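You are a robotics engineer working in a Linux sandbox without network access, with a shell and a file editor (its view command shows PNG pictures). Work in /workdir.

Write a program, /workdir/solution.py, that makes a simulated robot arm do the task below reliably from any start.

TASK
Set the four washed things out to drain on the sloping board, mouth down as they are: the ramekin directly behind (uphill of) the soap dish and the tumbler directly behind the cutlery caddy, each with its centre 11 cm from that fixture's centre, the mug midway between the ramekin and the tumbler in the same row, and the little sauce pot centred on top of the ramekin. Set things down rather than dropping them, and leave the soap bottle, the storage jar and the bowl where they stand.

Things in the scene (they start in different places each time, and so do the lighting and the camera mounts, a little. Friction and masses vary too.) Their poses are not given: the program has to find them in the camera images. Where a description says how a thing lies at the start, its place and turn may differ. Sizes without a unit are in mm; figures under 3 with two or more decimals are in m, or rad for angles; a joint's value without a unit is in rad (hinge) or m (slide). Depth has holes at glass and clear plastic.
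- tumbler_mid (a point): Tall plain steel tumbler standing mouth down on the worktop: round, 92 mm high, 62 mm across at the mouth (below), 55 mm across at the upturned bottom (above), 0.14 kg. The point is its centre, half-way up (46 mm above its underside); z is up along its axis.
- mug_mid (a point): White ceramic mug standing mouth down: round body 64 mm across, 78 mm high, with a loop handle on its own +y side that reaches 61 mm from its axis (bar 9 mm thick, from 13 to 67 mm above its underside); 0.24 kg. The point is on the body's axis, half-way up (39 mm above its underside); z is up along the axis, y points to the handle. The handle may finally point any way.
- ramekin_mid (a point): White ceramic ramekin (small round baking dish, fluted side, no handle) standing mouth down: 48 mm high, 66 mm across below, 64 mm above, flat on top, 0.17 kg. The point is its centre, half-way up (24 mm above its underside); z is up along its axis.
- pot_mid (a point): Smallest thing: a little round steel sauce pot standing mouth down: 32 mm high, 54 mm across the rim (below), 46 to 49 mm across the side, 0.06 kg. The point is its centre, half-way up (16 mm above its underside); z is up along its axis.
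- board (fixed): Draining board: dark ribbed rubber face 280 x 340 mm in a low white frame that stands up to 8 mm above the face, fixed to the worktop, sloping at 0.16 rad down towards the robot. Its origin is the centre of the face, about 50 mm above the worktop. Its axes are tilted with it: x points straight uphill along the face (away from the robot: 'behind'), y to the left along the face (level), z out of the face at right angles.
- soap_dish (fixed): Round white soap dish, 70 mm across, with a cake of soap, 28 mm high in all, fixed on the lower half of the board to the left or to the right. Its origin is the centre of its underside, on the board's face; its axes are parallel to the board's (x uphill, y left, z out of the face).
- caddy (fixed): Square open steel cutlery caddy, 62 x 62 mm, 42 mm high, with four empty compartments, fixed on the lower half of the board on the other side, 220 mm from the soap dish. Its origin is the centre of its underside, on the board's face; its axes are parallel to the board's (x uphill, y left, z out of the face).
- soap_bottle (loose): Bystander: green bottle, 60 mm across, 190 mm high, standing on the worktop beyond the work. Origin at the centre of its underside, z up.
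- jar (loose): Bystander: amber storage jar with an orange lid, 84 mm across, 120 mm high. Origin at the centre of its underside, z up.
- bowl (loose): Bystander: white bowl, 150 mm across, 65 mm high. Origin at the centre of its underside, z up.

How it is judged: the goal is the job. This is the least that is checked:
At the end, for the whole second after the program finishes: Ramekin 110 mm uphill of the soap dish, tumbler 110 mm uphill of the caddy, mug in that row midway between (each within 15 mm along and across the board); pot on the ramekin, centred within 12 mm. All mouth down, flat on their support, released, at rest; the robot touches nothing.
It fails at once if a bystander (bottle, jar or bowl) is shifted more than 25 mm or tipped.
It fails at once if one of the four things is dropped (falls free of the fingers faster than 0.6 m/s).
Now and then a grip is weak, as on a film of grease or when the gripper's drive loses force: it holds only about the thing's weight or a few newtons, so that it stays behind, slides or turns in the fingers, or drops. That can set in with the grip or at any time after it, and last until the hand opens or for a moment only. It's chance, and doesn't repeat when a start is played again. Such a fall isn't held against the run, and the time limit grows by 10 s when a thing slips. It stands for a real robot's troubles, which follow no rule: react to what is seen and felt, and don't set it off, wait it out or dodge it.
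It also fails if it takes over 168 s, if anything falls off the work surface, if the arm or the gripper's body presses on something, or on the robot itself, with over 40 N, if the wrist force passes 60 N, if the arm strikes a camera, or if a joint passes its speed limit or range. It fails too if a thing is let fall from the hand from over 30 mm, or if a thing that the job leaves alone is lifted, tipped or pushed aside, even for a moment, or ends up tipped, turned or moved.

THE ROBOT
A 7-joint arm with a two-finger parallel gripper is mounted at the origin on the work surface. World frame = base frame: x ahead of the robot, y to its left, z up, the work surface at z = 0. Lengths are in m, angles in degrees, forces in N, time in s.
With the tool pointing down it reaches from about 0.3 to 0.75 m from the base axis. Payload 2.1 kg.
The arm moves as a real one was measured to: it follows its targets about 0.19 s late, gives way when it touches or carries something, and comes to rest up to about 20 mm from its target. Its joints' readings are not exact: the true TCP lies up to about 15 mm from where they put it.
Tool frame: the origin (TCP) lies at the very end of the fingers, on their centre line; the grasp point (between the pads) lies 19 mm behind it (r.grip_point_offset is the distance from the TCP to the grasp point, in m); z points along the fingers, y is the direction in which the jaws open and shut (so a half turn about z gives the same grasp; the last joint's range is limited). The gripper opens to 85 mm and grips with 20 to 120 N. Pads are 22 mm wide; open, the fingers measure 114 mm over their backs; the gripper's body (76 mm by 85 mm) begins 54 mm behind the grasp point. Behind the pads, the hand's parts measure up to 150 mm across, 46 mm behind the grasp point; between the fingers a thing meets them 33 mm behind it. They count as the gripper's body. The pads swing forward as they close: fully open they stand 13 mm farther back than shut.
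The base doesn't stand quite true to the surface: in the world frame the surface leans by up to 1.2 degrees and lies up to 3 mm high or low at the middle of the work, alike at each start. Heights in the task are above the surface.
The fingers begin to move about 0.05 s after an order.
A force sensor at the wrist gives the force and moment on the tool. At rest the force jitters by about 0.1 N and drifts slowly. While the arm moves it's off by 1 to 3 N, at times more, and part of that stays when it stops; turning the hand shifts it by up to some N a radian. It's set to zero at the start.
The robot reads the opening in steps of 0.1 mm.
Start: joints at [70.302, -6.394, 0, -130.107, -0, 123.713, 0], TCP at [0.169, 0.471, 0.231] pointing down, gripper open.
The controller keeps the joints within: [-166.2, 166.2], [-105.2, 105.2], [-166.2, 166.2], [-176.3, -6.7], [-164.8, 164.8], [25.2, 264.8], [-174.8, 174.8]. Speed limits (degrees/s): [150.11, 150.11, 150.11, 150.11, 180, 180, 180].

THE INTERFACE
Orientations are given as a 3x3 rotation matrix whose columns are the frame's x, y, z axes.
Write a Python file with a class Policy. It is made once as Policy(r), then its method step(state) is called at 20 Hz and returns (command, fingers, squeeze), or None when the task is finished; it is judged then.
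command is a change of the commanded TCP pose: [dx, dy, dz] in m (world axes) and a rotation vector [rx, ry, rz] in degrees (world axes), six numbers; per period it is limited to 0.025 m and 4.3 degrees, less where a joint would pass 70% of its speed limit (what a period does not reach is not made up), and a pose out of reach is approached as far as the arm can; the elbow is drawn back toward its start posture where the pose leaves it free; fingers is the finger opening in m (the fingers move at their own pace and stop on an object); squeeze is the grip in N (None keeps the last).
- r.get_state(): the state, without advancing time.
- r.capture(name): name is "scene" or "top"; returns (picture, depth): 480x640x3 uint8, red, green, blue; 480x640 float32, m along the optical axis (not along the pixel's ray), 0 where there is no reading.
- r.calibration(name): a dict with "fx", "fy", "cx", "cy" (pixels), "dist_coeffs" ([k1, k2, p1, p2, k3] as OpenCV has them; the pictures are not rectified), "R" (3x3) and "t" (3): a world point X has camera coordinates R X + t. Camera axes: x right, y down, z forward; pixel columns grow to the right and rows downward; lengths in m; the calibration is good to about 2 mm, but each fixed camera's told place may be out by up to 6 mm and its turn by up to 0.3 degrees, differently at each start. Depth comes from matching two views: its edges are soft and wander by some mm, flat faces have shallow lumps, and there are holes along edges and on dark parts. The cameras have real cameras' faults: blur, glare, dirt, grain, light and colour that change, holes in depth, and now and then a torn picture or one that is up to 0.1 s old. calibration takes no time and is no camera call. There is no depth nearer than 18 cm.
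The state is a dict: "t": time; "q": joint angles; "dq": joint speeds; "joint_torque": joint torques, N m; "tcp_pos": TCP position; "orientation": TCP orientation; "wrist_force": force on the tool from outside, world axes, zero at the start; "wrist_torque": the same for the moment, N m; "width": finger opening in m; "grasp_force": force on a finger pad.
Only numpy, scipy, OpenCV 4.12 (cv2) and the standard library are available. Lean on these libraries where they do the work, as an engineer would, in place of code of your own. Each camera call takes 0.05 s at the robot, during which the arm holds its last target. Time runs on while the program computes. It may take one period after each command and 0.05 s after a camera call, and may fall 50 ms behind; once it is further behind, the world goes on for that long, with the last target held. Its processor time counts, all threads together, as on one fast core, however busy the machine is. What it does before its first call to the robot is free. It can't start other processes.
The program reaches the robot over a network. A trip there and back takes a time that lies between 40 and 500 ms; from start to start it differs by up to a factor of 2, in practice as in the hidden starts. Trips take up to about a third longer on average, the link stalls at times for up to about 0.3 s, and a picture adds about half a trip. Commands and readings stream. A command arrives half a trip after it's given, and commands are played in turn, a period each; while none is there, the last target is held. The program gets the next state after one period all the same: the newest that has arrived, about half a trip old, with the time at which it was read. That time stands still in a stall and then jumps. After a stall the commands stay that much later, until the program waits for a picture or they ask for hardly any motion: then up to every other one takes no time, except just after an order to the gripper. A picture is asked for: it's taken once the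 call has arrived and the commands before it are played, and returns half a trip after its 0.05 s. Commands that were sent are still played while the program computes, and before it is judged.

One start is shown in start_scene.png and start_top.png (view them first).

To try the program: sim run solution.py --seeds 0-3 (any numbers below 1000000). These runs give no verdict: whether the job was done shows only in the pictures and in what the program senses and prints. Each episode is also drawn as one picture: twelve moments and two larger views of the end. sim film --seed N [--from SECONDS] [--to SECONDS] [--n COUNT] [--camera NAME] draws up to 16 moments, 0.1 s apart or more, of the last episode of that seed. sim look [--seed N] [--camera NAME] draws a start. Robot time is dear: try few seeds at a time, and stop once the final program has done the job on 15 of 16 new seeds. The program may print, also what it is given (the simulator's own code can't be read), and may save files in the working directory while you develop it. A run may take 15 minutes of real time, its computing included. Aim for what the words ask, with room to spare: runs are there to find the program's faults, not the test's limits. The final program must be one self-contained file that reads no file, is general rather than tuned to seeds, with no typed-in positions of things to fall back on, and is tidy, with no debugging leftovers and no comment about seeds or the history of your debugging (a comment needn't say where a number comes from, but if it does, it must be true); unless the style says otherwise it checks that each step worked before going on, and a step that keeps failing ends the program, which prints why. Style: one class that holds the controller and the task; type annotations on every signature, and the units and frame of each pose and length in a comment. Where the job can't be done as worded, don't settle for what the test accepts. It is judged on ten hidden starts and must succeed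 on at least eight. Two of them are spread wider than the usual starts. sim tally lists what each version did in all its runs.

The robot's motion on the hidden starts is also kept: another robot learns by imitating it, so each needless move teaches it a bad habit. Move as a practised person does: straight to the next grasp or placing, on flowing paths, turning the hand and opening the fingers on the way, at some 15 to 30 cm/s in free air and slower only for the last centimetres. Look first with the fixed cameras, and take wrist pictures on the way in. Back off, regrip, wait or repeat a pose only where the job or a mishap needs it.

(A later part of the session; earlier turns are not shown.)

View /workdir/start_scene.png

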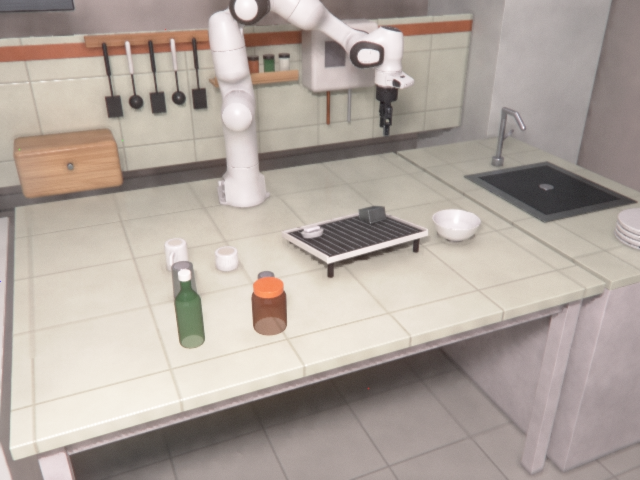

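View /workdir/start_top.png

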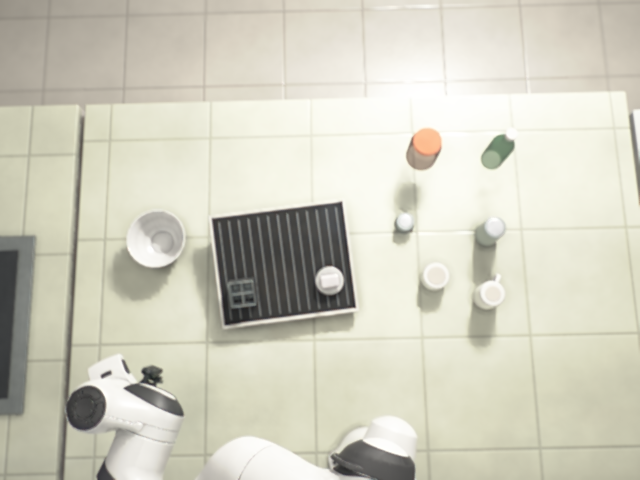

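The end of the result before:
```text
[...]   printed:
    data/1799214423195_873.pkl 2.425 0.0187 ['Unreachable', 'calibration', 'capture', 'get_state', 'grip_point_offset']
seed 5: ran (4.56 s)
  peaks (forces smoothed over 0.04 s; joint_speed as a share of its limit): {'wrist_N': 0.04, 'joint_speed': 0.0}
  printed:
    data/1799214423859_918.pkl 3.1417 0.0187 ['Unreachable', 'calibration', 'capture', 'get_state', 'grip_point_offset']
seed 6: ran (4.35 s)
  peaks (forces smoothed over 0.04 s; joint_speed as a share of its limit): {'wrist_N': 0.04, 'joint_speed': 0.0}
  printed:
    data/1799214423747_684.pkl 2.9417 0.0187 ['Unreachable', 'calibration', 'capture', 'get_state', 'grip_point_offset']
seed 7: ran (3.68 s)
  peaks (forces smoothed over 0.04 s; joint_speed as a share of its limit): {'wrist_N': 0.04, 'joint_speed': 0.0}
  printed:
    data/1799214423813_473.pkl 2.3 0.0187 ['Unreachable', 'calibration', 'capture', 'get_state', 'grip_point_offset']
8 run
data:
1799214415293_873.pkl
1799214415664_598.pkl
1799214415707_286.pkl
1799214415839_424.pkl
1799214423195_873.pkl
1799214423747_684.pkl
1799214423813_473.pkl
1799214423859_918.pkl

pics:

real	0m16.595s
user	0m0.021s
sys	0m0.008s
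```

```bash
cd /workdir/data; i=0; for k in 5707_286 5839_424 5293_873 5664_598 3195_873 3859_918 3747_684 3813_473; do mv *$k.pkl s$i.pkl; i=$((i+1)); done; ls . ../pics ..; cd ..
cat > v1.py <<'E'
import pickle,numpy as np,cv2
ims=[];sc=[]
for i in range(8):
    d=pickle.load(open(f'data/s{i}.pkl','rb'))
    ims.append(d['top'][0][0][40:400,:,::-1]); sc.append(d['scene'][0][0][100:400,:,::-1])
    for n in('top','scene'):
        c=d[n+'_cal'];print(n,(-c['R'].T@c['t']).round(3),c['fx'],c['dist_coeffs'],end=' ')
    print()
cv2.imwrite('pics/a.png',np.vstack([np.hstack(ims[i:i+2]) for i in range(0,8,2)]))
cv2.imwrite('pics/b.png',np.vstack([np.hstack(sc[i:i+2]) for i in range(0,8,2)]))
E
python3 v1.py; python3 -c "import matplotlib"
```

View /workdir/pics/a.png

View /workdir/pics/b.png

```text
.:
s0.pkl
s1.pkl
s2.pkl
s3.pkl
s4.pkl
s5.pkl
s6.pkl
s7.pkl

..:
cap.py
data
pics
start_scene.png
start_top.png

../pics:
top [0.249 0.075 1.528] 590.0 [0. 0. 0. 0. 0.] scene [ 1.958 -0.54   0.881] 605.4 [0.0334 0.     0.     0.     0.    ] 
top [0.232 0.085 1.549] 590.0 [0. 0. 0. 0. 0.] scene [ 1.961 -0.562  0.843] 605.4 [0.0334 0.     0.     0.     0.    ] 
top [0.244 0.102 1.554] 590.0 [0. 0. 0. 0. 0.] scene [ 1.977 -0.534  0.866] 605.4 [0.0334 0.     0.     0.     0.    ] 
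top [0.257 0.085 1.555] 590.0 [0. 0. 0. 0. 0.] scene [ 1.977 -0.549  0.868] 605.4 [0.0334 0.     0.     0.     0.    ] 
top [0.233 0.072 1.553] 590.0 [0. 0. 0. 0. 0.] scene [ 1.974 -0.524  0.867] 605.4 [0.0334 0.     0.     0.     0.    ] 
top [0.242 0.097 1.54 ] 590.0 [0. 0. 0. 0. 0.] scene [ 1.964 -0.552  0.867] 605.4 [0.0334 0.     0.     0.     0.    ] 
top [0.269 0.071 1.542] 590.0 [0. 0. 0. 0. 0.] scene [ 1.96  -0.546  0.874] 605.4 [0.0334 0.     0.     0.     0.    ] 
top [0.229 0.076 1.533] 590.0 [0. 0. 0. 0. 0.] scene [ 1.952 -0.557  0.842] 605.4 [0.0334 0.     0.     0.     0.    ] 
Traceback (most recent call last):
  File "<string>", line 1, in <module>
    import matplotlib
ModuleNotFoundError: No module named 'matplotlib'
```

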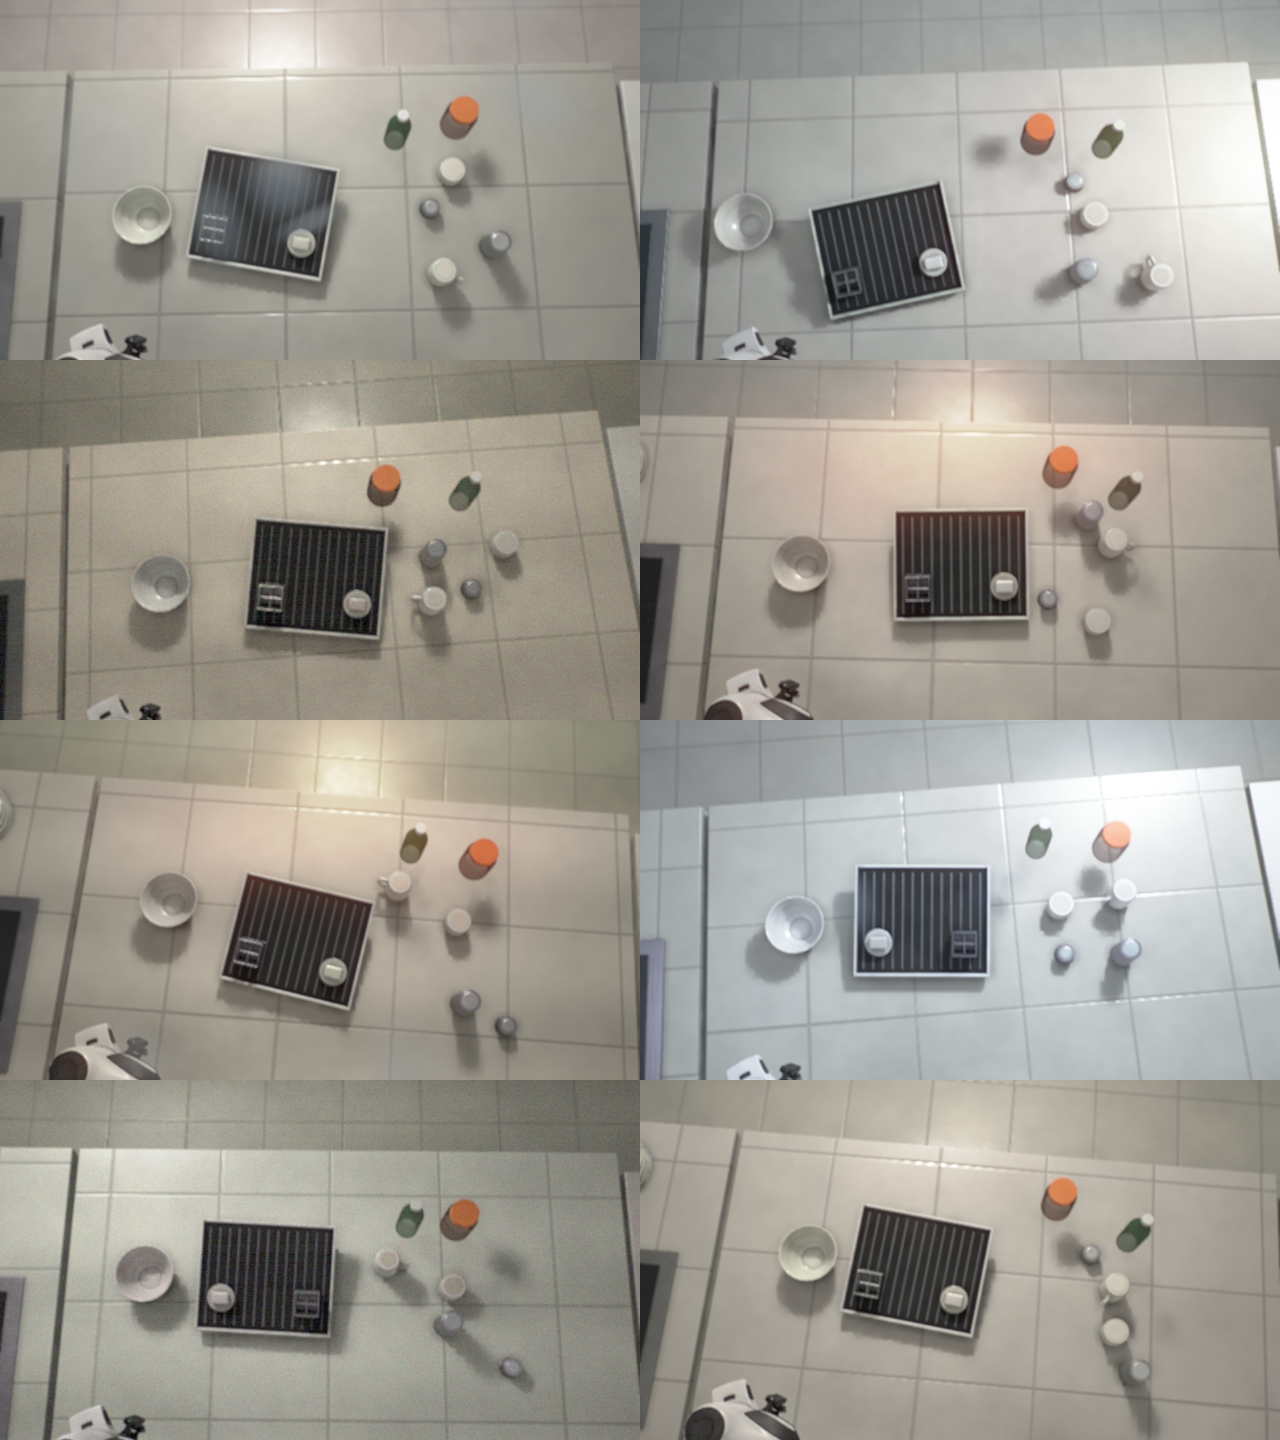

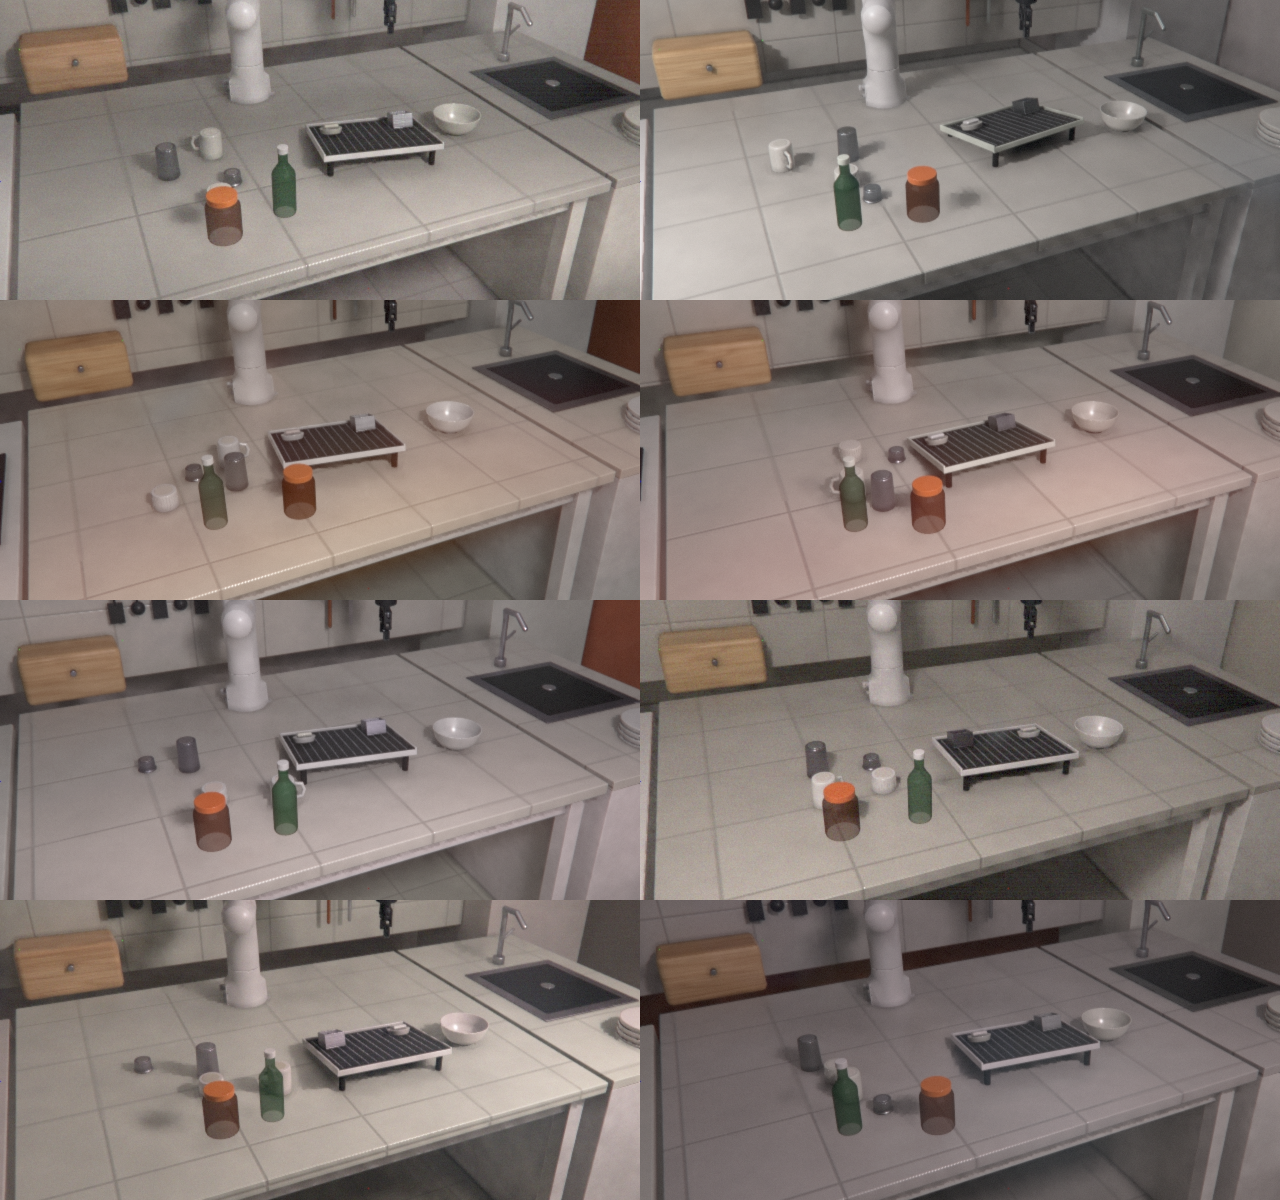

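```bash
cd /workdir; cat > v2.py <<'E'
import pickle,numpy as np,cv2,warnings
warnings.simplefilter('ignore')
def cloud(dep,c):
    v,u=np.mgrid[:480,:640]
    K=np.array([[c['fx'],0,c['cx']],[0,c['fy'],c['cy']],[0,0,1]])
    n=cv2.undistortPoints(np.stack([u,v],-1).reshape(-1,1,2).astype(np.float32),K,c['dist_coeffs']).reshape(480,640,2)
    P=np.dstack([n*dep[...,None],dep])
    return (P-c['t'])@c['R']
if __name__=='__main__':
  rows=[]
  for i in range(4):
    d=pickle.load(open(f'data/s{i}.pkl','rb'))
    D=np.array([x[1] for x in d['top']]);D[D==0]=np.nan
    print('temporal sd',np.nanmedian(np.nanstd(D,0)))
    out=[]
    for dep in (D[0],np.nanmean(D,0)):
        P=cloud(dep,d['top_cal'])
        m=(abs(P[...,2])<.025)&(P[...,0]>.25)&(P[...,0]<.8)&(abs(P[...,1])<.55)
        for k in range(3):
            Q=P[m];A=np.c_[Q[:,:2],np.ones(len(Q))];w=np.linalg.lstsq(A,Q[:,2],rcond=None)[0]
            h=P[...,2]-P[...,:2]@w[:2]-w[2]; m&=abs(h)<.008
        print(w,h[m].std())
        im=cv2.applyColorMap(np.clip(np.nan_to_num(h+.01)/.12*255,0,255).astype(np.uint8),cv2.COLORMAP_TURBO);im[np.isnan(h)]=255
        out.append(cv2.resize(im[110:370,170:560],None,fx=2,fy=2,interpolation=0))
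    rows.append(np.hstack(out))
  cv2.imwrite('pics/a.png',np.vstack(rows[:3]))
E
python3 v2.py
```

View /workdir/pics/a.png

```text
temporal sd 0.0032673224
[-0.0130073  -0.00445238  0.00870148] 0.0035521059639605436
[-0.01416856 -0.00498455  0.00922318] 0.0027657211910308605
temporal sd 0.0033920025
[-0.01798803 -0.00128647  0.00662733] 0.003648549793531236
[-0.0167404  -0.00172412  0.00580152] 0.0027531742558502834
temporal sd 0.0033757887
[-0.00968494 -0.0056688   0.0052734 ] 0.00363085736840247
[-0.01018239 -0.0053659   0.00551869] 0.0027890405742696345
temporal sd 0.003280179
[-0.0136624  -0.00936639  0.01674003] 0.0036419769585263233
[-0.01438797 -0.00947725  0.01687066] 0.0027250652619063586
```

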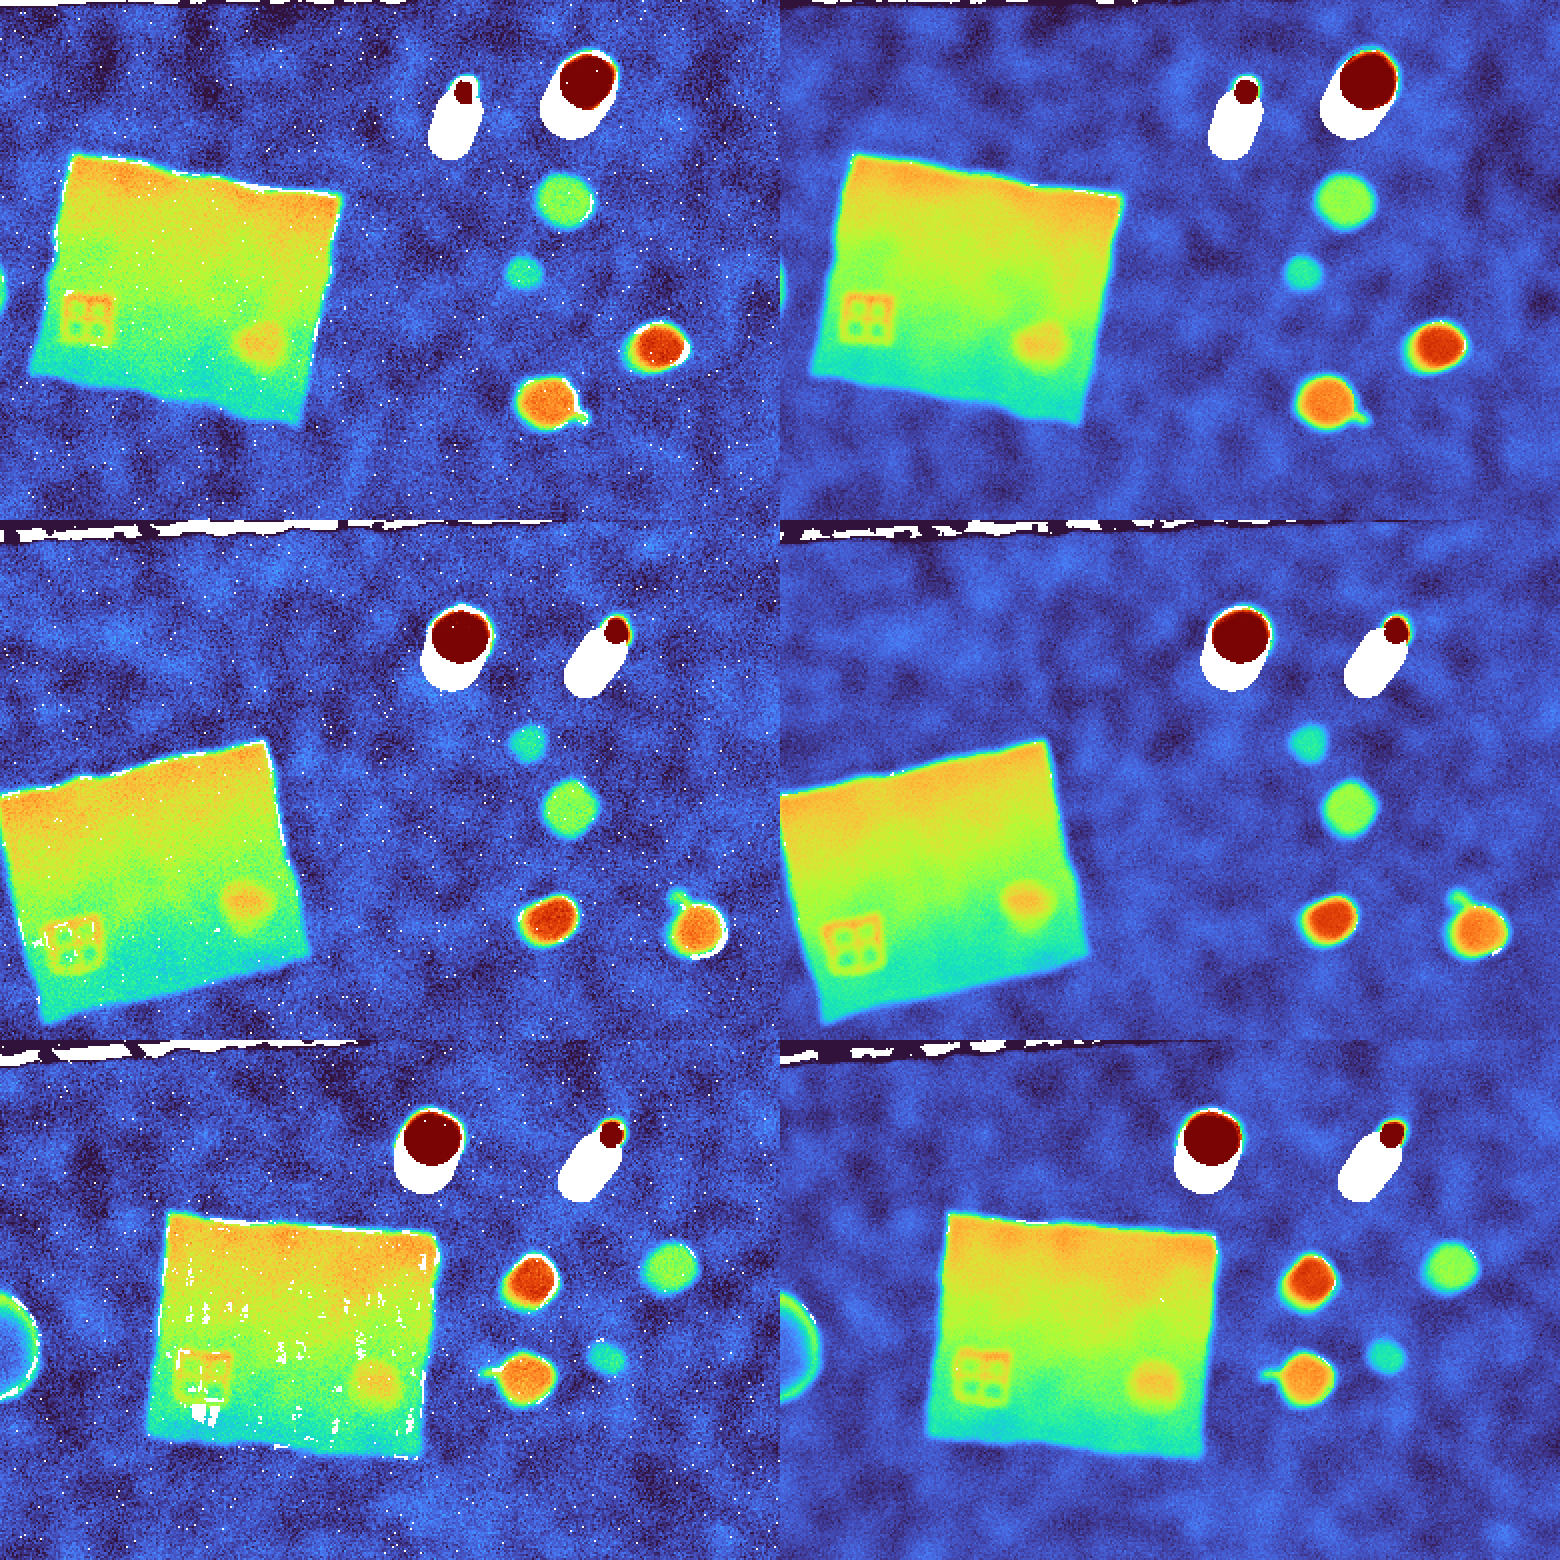

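```bash
cd /workdir; mkdir -p d2; cat > exp.py <<'E'
import numpy as np, pickle
from scipy.spatial.transform import Rotation as Ro
def down(y): return Ro.from_euler('z',y,degrees=True).as_matrix()@np.diag([1.,-1,-1])
class Policy:
    def __init__(s, r):
        s.r=r; s.g=s.run(); s.log=[]; s.shots=[]
    def step(s, st):
        s.st=st
        c=next(s.g,None)
        if c is not None: s.log.append((st,s.p.copy(),s.R.copy()))
        return c
    def shot(s):
        s.shots.append(dict(top=s.r.capture('top'),scene=s.r.capture('scene'),st=s.r.get_state(),st0=s.st,i=len(s.log)))
    def run(s):
        s.p=s.st['tcp_pos'].copy(); s.R=s.st['orientation'].copy()
        s.shot()
        for p,y in [((.5,.1,.2),0),((.55,-.2,.14),0),((.38,-.35,.14),-45),((.52,-.38,.14),-90),((.4,-.18,.14),30)]:
            p=np.array(p);d=p-s.p;rv=Ro.from_matrix(down(y)@s.R.T).as_rotvec(degrees=True)
            n=int(20*max(1.2,np.linalg.norm(d)/.2,np.linalg.norm(rv)/40));u=np.linspace(0,1,n+1);u=np.diff(10*u**3-15*u**4+6*u**5)
            for k in u:
                s.p=s.p+d*k;s.R=Ro.from_rotvec(rv*k,degrees=True).as_matrix()@s.R
                yield np.r_[d*k,rv*k],.085,None
            for k in range(20): yield np.zeros(6),.085,None
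            s.shot()
        for d in ([.003,0,0],[0,.003,0],[0,0,.003],[-.006,-.006,0]):
            for k in range(16):
                e=np.array(d)*(k<4)/4; s.p=s.p+e
                yield np.r_[e,0,0,0],(.085 if d[2]==0 else 0.0),None
        cal={n:s.r.calibration(n) for n in('top','scene')}
        name='d2/%.4f.pkl'%cal['top']['t'][0];print(name)
        pickle.dump(dict(log=s.log,shots=s.shots,cal=cal),open(name,'wb'))
E
sim run exp.py --seeds 0-3 | tee o.txt; i=0; for f in $(grep -o 'd2/.*pkl' o.txt); do mv -- $f d2/s$i.pkl; i=$((i+1)); done
cat > v3.py <<'E'
import pickle,numpy as np,cv2
from scipy.spatial.transform import Rotation as Ro
np.set_printoptions(precision=1,suppress=True,linewidth=200)
def proj(X,c):
    K=np.array([[c['fx'],0,c['cx']],[0,c['fy'],c['cy']],[0,0,1]])
    return cv2.projectPoints(np.array(X,float).reshape(-1,3),cv2.Rodrigues(c['R'])[0],c['t'],K,c['dist_coeffs'])[0].reshape(-1,2)
if __name__=='__main__':
  rows={'top':[],'scene':[]}
  for i in range(4):
    d=pickle.load(open(f'd2/s{i}.pkl','rb'))
    for sh in d['shots'][1:]:
        st,p,R=d['log'][sh['i']-1]
        print(i,(st['tcp_pos']-p)*1e3,Ro.from_matrix(st['orientation']@R.T).as_rotvec(degrees=True),st['wrist_force'],st['q'])
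    for n in rows:
        row=[]
        for sh in d['shots']:
            st=sh['st'];p=st['tcp_pos'];R=st['orientation']
            H=40 if n=='scene' else 80; S=160//H
            c=proj(p-R[:,2]*(.08 if n=='scene' else .2),d['cal'][n])[0].astype(int)
            im=cv2.copyMakeBorder(sh[n][0],H,H,H,H,0)[c[1]:c[1]+2*H,c[0]:c[0]+2*H,::-1]
            im=cv2.resize(im,None,fx=S,fy=S,interpolation=cv2.INTER_CUBIC)
            for q in proj([p+R@x for x in ([0,.0425,-.013],[0,-.0425,-.013],[0,0,-.1],[0,0,-.2],[0,0,-.35])],d['cal'][n]):
                cv2.circle(im,tuple(((q-c+H+.5)*S).astype(int).tolist()),2,(0,0,255),-1)
            row.append(im)
        rows[n].append(np.hstack(row))
  cv2.imwrite('pics/a.png',np.vstack(rows['top']));cv2.imwrite('pics/b.png',np.vstack(rows['scene']))
  for st,p,R in d['log'][:135:3]+d['log'][-66::2]: print('%.2f'%st['t'],p*1e3,(st['tcp_pos']-p)*1e3,st['wrist_force'],round(st['width']*1e3,1),round(st['grasp_force'],1))
E
python3 v3.py
```

View /workdir/pics/a.png

View /workdir/pics/b.png

```text
seed 0: ran (23.16 s)
  peaks (forces smoothed over 0.04 s; joint_speed as a share of its limit): {'wrist_N': 1.58, 'joint_speed': 0.41}
  printed:
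    d2/0.0732.pkl
seed 1: ran (23.33 s)
  peaks (forces smoothed over 0.04 s; joint_speed as a share of its limit): {'wrist_N': 1.59, 'joint_speed': 0.41}
  printed:
    d2/0.0979.pkl
seed 2: ran (22.58 s, 0.06 s of it while the program computed)
  peaks (forces smoothed over 0.04 s; joint_speed as a share of its limit): {'wrist_N': 1.6, 'joint_speed': 0.41}
  printed:
    d2/0.1053.pkl
seed 3: ran (23.79 s)
  peaks (forces smoothed over 0.04 s; joint_speed as a share of its limit): {'wrist_N': 1.59, 'joint_speed': 0.41}
  printed:
    d2/0.0745.pkl
seed 0 drawn, picture: /workdir/pics/film_12_0.png
seed 1 drawn, picture: /workdir/pics/film_12_1.png
seed 2 drawn, picture: /workdir/pics/film_12_2.png
seed 3 drawn, picture: /workdir/pics/film_12_3.png
4 run
0 [-5.  -3.6 -1.2] [-0.8  0.2  0.8] [ 5.1 -5.2 -0.2] [  27.6   -3.2  -16.2 -131.4   -2.1  128.    12. ]
0 [-4.4  3.  -2.3] [-0.   0.3 -0.3] [ 5.4 -5.2 -0.1] [  -5.2   14.4  -15.1 -119.     4.9  132.5  -22.9]
0 [ 2.3  1.6 -4.5] [0.9 0.4 0.3] [  4.2 -10.4   0.1] [ -26.6    5.4  -15.9 -131.6    2.6  135.8    0.3]
0 [-1.5  0.9 -3.3] [-1.1 -0.1  0.7] [  0.  -13.4   0.1] [ -28.5   23.2   -8.1 -105.7    3.1  129.4   51.4]
0 [ 0.5 -0.6 -3.5] [ 0.2  1.2 -0.5] [ 3.8 -2.6 -0.1] [ -28.6   -6.8    4.5 -146.2    0.3  138.2  -53.8]
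1 [-5.  -3.7 -1.2] [-0.8  0.2  0.8] [-5.1  0.4 -0.1] [  27.6   -3.2  -16.2 -131.4   -2.1  128.    12. ]
1 [-4.3  3.  -2.3] [-0.   0.3 -0.3] [-5.3 -0.4 -0. ] [  -5.2   14.4  -15.1 -119.     4.9  132.5  -22.9]
1 [ 2.3  1.6 -4.5] [0.9 0.4 0.3] [-7.   2.6  0.2] [ -26.6    5.4  -15.9 -131.6    2.6  135.8    0.3]
1 [-1.5  0.9 -3.3] [-1.1 -0.1  0.7] [-6.4  6.3  0.3] [ -28.5   23.2   -8.1 -105.7    3.1  129.4   51.4]
1 [ 0.5 -0.6 -3.5] [ 0.2  1.2 -0.5] [-2.8 -0.5  0. ] [ -28.6   -6.8    4.5 -146.2    0.3  138.2  -53.8]
2 [-5.  -3.7 -1.2] [-0.8  0.2  0.8] [-1.6 -1.1  0.4] [  27.5   -3.2  -16.  -131.4   -2.1  128.    12. ]
2 [-4.2  3.  -2.4] [ 0.   0.3 -0.3] [-1.6 -1.   0.1] [  -5.2   14.5  -15.1 -118.9    5.   132.6  -22.9]
2 [ 2.3  1.5 -4.6] [0.9 0.4 0.3] [-2.9 -0.5  0.2] [ -26.7    5.4  -15.8 -131.6    2.6  135.8    0.3]
2 [-1.4  1.  -3.3] [-1.1 -0.2  0.7] [-3.3  0.5  0.2] [ -28.5   23.2   -8.1 -105.7    3.1  129.4   51.4]
2 [ 0.6 -0.5 -3.5] [ 0.2  1.2 -0.5] [-0.9 -1.1 -0.2] [ -28.5   -6.8    4.5 -146.2    0.3  138.2  -53.8]
3 [-5.1 -3.6 -1.3] [-0.8  0.2  0.9] [-0.1 -1.4 -0.4] [  27.8   -3.2  -16.4 -131.4   -2.2  128.    12. ]
3 [-4.3  2.9 -2.3] [-0.1  0.3 -0.3] [-0.  -1.9 -0.5] [  -4.8   14.5  -15.5 -119.     5.   132.6  -22.9]
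3 [ 2.4  1.6 -4.5] [0.9 0.4 0.3] [-0.7 -2.4 -0.8] [ -26.3    5.4  -16.2 -131.6    2.7  135.8    0.3]
3 [-1.6  0.9 -3.2] [-1.1 -0.1  0.8] [-1.7 -2.4 -0.4] [ -28.4   23.2   -8.3 -105.7    3.1  129.4   51.3]
3 [ 0.5 -0.6 -3.5] [ 0.2  1.2 -0.5] [ 0.8 -1.2 -0.3] [ -28.6   -6.8    4.6 -146.2    0.3  138.2  -53.8]
0.00 [168.3 470.  228.8] [-0.  0.  0.] [0. 0. 0.] 85.4 0.0
0.83 [169.9 468.3 228.7] [-1.6  1.8  0.1] [-0.  0. -0.] 85.4 0.0
0.98 [176.  461.4 228.2] [-7.7  8.6  0.7] [-0.1 -0.1 -0. ] 85.1 0.0
1.13 [188.5 447.4 227.1] [-20.3  22.6   1.8] [-0. -0. -0.] 85.0 0.0
1.28 [208.2 425.5 225.4] [-39.4  44.1   3.2] [-0.3  0.2 -0.1] 85.0 0.0
1.43 [234.6 396.1 223.1] [-60.6  69.6   3.5] [-0.2  0.4  0.2] 85.0 0.0
1.58 [266.6 360.3 220.3] [-80.6  94.9   2.8] [-1.3  0.2  0.2] 85.0 0.0
1.73 [302.6 320.2 217.2] [-97.5 115.6   3.4] [ 0.9 -0.3  0.5] 85.0 0.0
1.88 [340.5 277.9 213.9] [-110.2  131.5    5.3] [ 0.3 -0.4 -1.5] 85.0 0.0
2.03 [378.  236.1 210.6] [-113.   135.7    6.7] [-1.5  0.4  0.3] 85.0 0.0
2.18 [412.9 197.2 207.6] [-111.8  133.3    7.4] [ 0.  -0.4 -0.9] 85.0 0.0
2.33 [443.2 163.4 204.9] [-105.1  123.3    7.3] [ 1.   0.1 -0.4] 85.0 0.0
2.48 [467.4 136.3 202.8] [-94.5 106.6   7.8] [ 0.3 -1.6 -0.5] 85.0 0.0
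2.62 [484.7 117.1 201.3] [-83.8  86.6   7.3] [ 1.7 -1.8 -1.9] 85.0 0.0
2.78 [495.  105.6 200.4] [-64.9  59.7   6. ] [ 0.5 -3.  -0.4] 85.0 0.0
2.93 [499.3 100.8 200.1] [-44.5  35.1   4.4] [ 0.3 -2.1 -0.7] 85.0 0.0
3.08 [500. 100. 200.] [-26.4  15.1   2.2] [-0.7 -2.2 -1. ] 85.0 0.0
3.23 [500. 100. 200.] [-14.    2.9   0.1] [ 0.6 -2.3 -0.5] 85.0 0.0
3.38 [500. 100. 200.] [-7.3 -3.6 -1.3] [ 0.1 -2.2 -0.7] 85.0 0.0
3.53 [500. 100. 200.] [-5.1 -5.  -1.8] [ 0.4 -1.8 -0.3] 85.0 0.0
3.68 [500. 100. 200.] [-5.1 -4.  -1.6] [ 0.1 -1.8 -0.4] 85.0 0.0
3.83 [500. 100. 200.] [-5.1 -3.4 -1.5] [ 0.1 -1.4 -0.5] 85.0 0.0
3.98 [500. 100. 200.] [-5.1 -3.5 -1.4] [ 0.  -1.5 -0.4] 85.0 0.0
4.13 [500.   99.9 200. ] [-5.1 -3.6 -1.2] [ 0.  -1.5 -0.4] 85.0 0.0
5.10 [501.   94.2 198.8] [-6.   2.1  0. ] [-0.2 -1.5 -0.2] 85.0 0.0
5.24 [504.3  74.  194.8] [-9.4 22.4  4.1] [-0.2 -1.4 -0.3] 85.0 0.0
5.40 [510.5  37.  187.4] [-15.5  59.1  11.5] [-0.1 -1.3 -0.2] 85.0 0.0
5.55 [518.8 -12.9 177.4] [-23.3 105.5  20.9] [ 0.5 -1.  -0.6] 85.0 0.0
5.70 [528.1 -68.7 166.3] [-29.6 146.3  29.8] [-0.4  0.4  0.5] 85.0 0.0
5.85 [ 536.9 -121.5  155.7] [-32.1 166.9  34.7] [-0.1 -0.5  0. ] 85.0 0.0
6.00 [ 543.9 -163.4  147.3] [-32.7 160.2  33.2] [-1. -1. -1.] 85.0 0.0
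6.15 [ 548.2 -189.4  142.1] [-30.8 130.   27.7] [-0.3 -2.6 -0.6] 85.0 0.0
6.30 [ 549.9 -199.2  140.2] [-25.7  86.1  19.8] [-0.4 -1.7 -0.3] 85.0 0.0
6.45 [ 550. -200.  140.] [-19.3  43.2  11.1] [ 0.6 -3.  -0.7] 85.0 0.0
6.60 [ 550. -200.  140.] [-13.8  13.4   3.9] [ 0.6 -2.7  0.6] 85.0 0.0
6.75 [ 550. -200.  140.] [-10.   -0.7  -0.5] [ 0.7 -2.2 -0.3] 85.0 0.0
6.90 [ 550. -200.  140.] [-7.1 -1.1 -1.8] [ 0.3 -1.7 -0.9] 85.0 0.0
7.05 [ 550. -200.  140.] [-5.2  1.8 -1.7] [ 0.4 -1.7 -0.3] 85.0 0.0
7.20 [ 550. -200.  140.] [-4.5  2.8 -1.9] [ 0.3 -1.8 -0.4] 85.0 0.0
7.35 [ 550. -200.  140.] [-4.4  2.8 -2.2] [ 0.  -1.9 -0.5] 85.0 0.0
8.31 [ 549.1 -200.8  140. ] [-2.4  5.1 -2.9] [ 0.2 -1.8 -0.5] 85.0 0.0
8.46 [ 539.  -209.7  140. ] [ 7.7 14.1 -2.9] [ 0.2 -1.8 -0.5] 85.0 0.0
8.61 [ 514.3 -231.5  140. ] [32.4 35.9 -2.9] [ 0.3 -1.9 -0.7] 85.0 0.0
8.76 [ 478.2 -263.3  140. ] [68.2 67.  -3.1] [ 0.3 -0.9 -0.6] 85.0 0.0
8.91 [ 438.9 -298.   140. ] [103.4  93.   -3.7] [ 1.2 -1.3 -0.5] 85.0 0.0
18.14 [ 400. -180.  140.] [ 0.5 -0.6 -3.5] [ 0.7 -1.2 -0.4] 85.0 0.0
18.23 [ 400.7 -180.   140. ] [-0.2 -0.5 -3.5] [ 0.7 -1.1 -0.3] 85.0 0.0
19.15 [ 402.2 -180.   140. ] [-1.6 -0.4 -3.5] [ 0.8 -1.1 -0.4] 85.0 0.0
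19.25 [ 403. -180.  140.] [-2.4 -0.4 -3.5] [ 0.8 -1.1 -0.3] 85.0 0.0
19.35 [ 403. -180.  140.] [-2.4 -0.4 -3.5] [ 0.7 -1.1 -0.3] 85.0 0.0
19.45 [ 403. -180.  140.] [-2.3 -0.3 -3.5] [ 0.7 -1.2 -0.3] 85.0 0.0
19.55 [ 403. -180.  140.] [-2.  -0.1 -3.4] [ 0.9 -1.2 -0.4] 85.0 0.0
19.65 [ 403. -180.  140.] [-1.6  0.2 -3.3] [ 0.8 -1.2 -0.2] 85.0 0.0
19.75 [ 403. -180.  140.] [-1.4  0.5 -3.3] [ 0.6 -1.  -0.1] 85.0 0.0
19.85 [ 403.  -179.3  140. ] [-1.3 -0.2 -3.3] [ 0.7 -1.1 -0.3] 85.0 0.0
19.95 [ 403.  -177.8  140. ] [-1.3 -1.7 -3.3] [ 0.6 -0.9 -0.2] 85.0 0.0
20.05 [ 403. -177.  140.] [-1.3 -2.4 -3.3] [ 0.6 -0.9 -0.1] 85.0 0.0
20.15 [ 403. -177.  140.] [-1.3 -2.4 -3.3] [ 0.5 -1.  -0.3] 85.0 0.0
20.25 [ 403. -177.  140.] [-1.3 -2.3 -3.3] [ 0.4 -1.2 -0.3] 85.0 0.0
20.35 [ 403. -177.  140.] [-1.  -1.7 -3.3] [-0.1 -0.8 -0.4] 85.0 0.0
20.45 [ 403. -177.  140.] [-0.6 -0.7 -3.3] [ 0.3 -0.9 -0.6] 85.0 0.0
20.55 [ 403. -177.  140.] [-0.3 -0.1 -3.3] [ 0.5 -1.  -0.4] 85.0 0.0
20.65 [ 403.  -177.   140.8] [-0.2  0.1 -4. ] [ 0.5 -1.  -0.5] 85.0 0.0
20.75 [ 403.  -177.   142.3] [-0.2  0.  -5.5] [ 0.3 -1.1 -0.4] 85.0 0.0
20.85 [ 403. -177.  143.] [-0.3 -0.1 -6.3] [ 0.4 -1.1 -0.5] 85.0 0.0
20.95 [ 403. -177.  143.] [-0.3 -0.1 -6.3] [ 0.6 -1.  -0.5] 84.5 0.0
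21.05 [ 403. -177.  143.] [-0.3 -0.1 -6.3] [ 0.5 -1.  -0.6] 71.6 0.0
21.14 [ 403. -177.  143.] [-0.2 -0.1 -6.1] [ 0.5 -0.9 -0.5] 58.6 0.0
21.25 [ 403. -177.  143.] [ 0.  -0.1 -5.6] [ 0.3 -1.1 -0.3] 42.2 0.0
21.35 [ 403. -177.  143.] [ 0.3 -0.2 -5. ] [ 0.4 -1.  -0.3] 26.3 0.0
21.45 [ 401.5 -178.5  143. ] [ 1.9  1.2 -4.6] [ 0.5 -1.1 -0.2] 10.6 0.0
21.55 [ 398.5 -181.5  143. ] [ 5.   4.2 -4.6] [ 0.5 -1.1 -0.3] 0.1 0.0
21.65 [ 397. -183.  143.] [ 6.5  5.8 -4.6] [ 0.5 -1.2 -0.4] 0.0 0.0
21.75 [ 397. -183.  143.] [ 6.5  5.8 -4.6] [ 0.5 -1.1 -0.2] 0.5 0.0
21.85 [ 397. -183.  143.] [ 6.4  5.5 -4.6] [ 1.  -0.7 -0.1] 14.6 0.0
21.95 [ 397. -183.  143.] [ 5.6  3.9 -4.5] [ 0.3 -1.  -0. ] 29.5 0.0
22.05 [ 397. -183.  143.] [ 4.1  1.7 -4.4] [ 0.7 -0.9 -0.7] 44.5 0.0
22.15 [ 397. -183.  143.] [ 3.   0.3 -4.3] [ 0.3 -1.5 -0.5] 59.3 0.0
```

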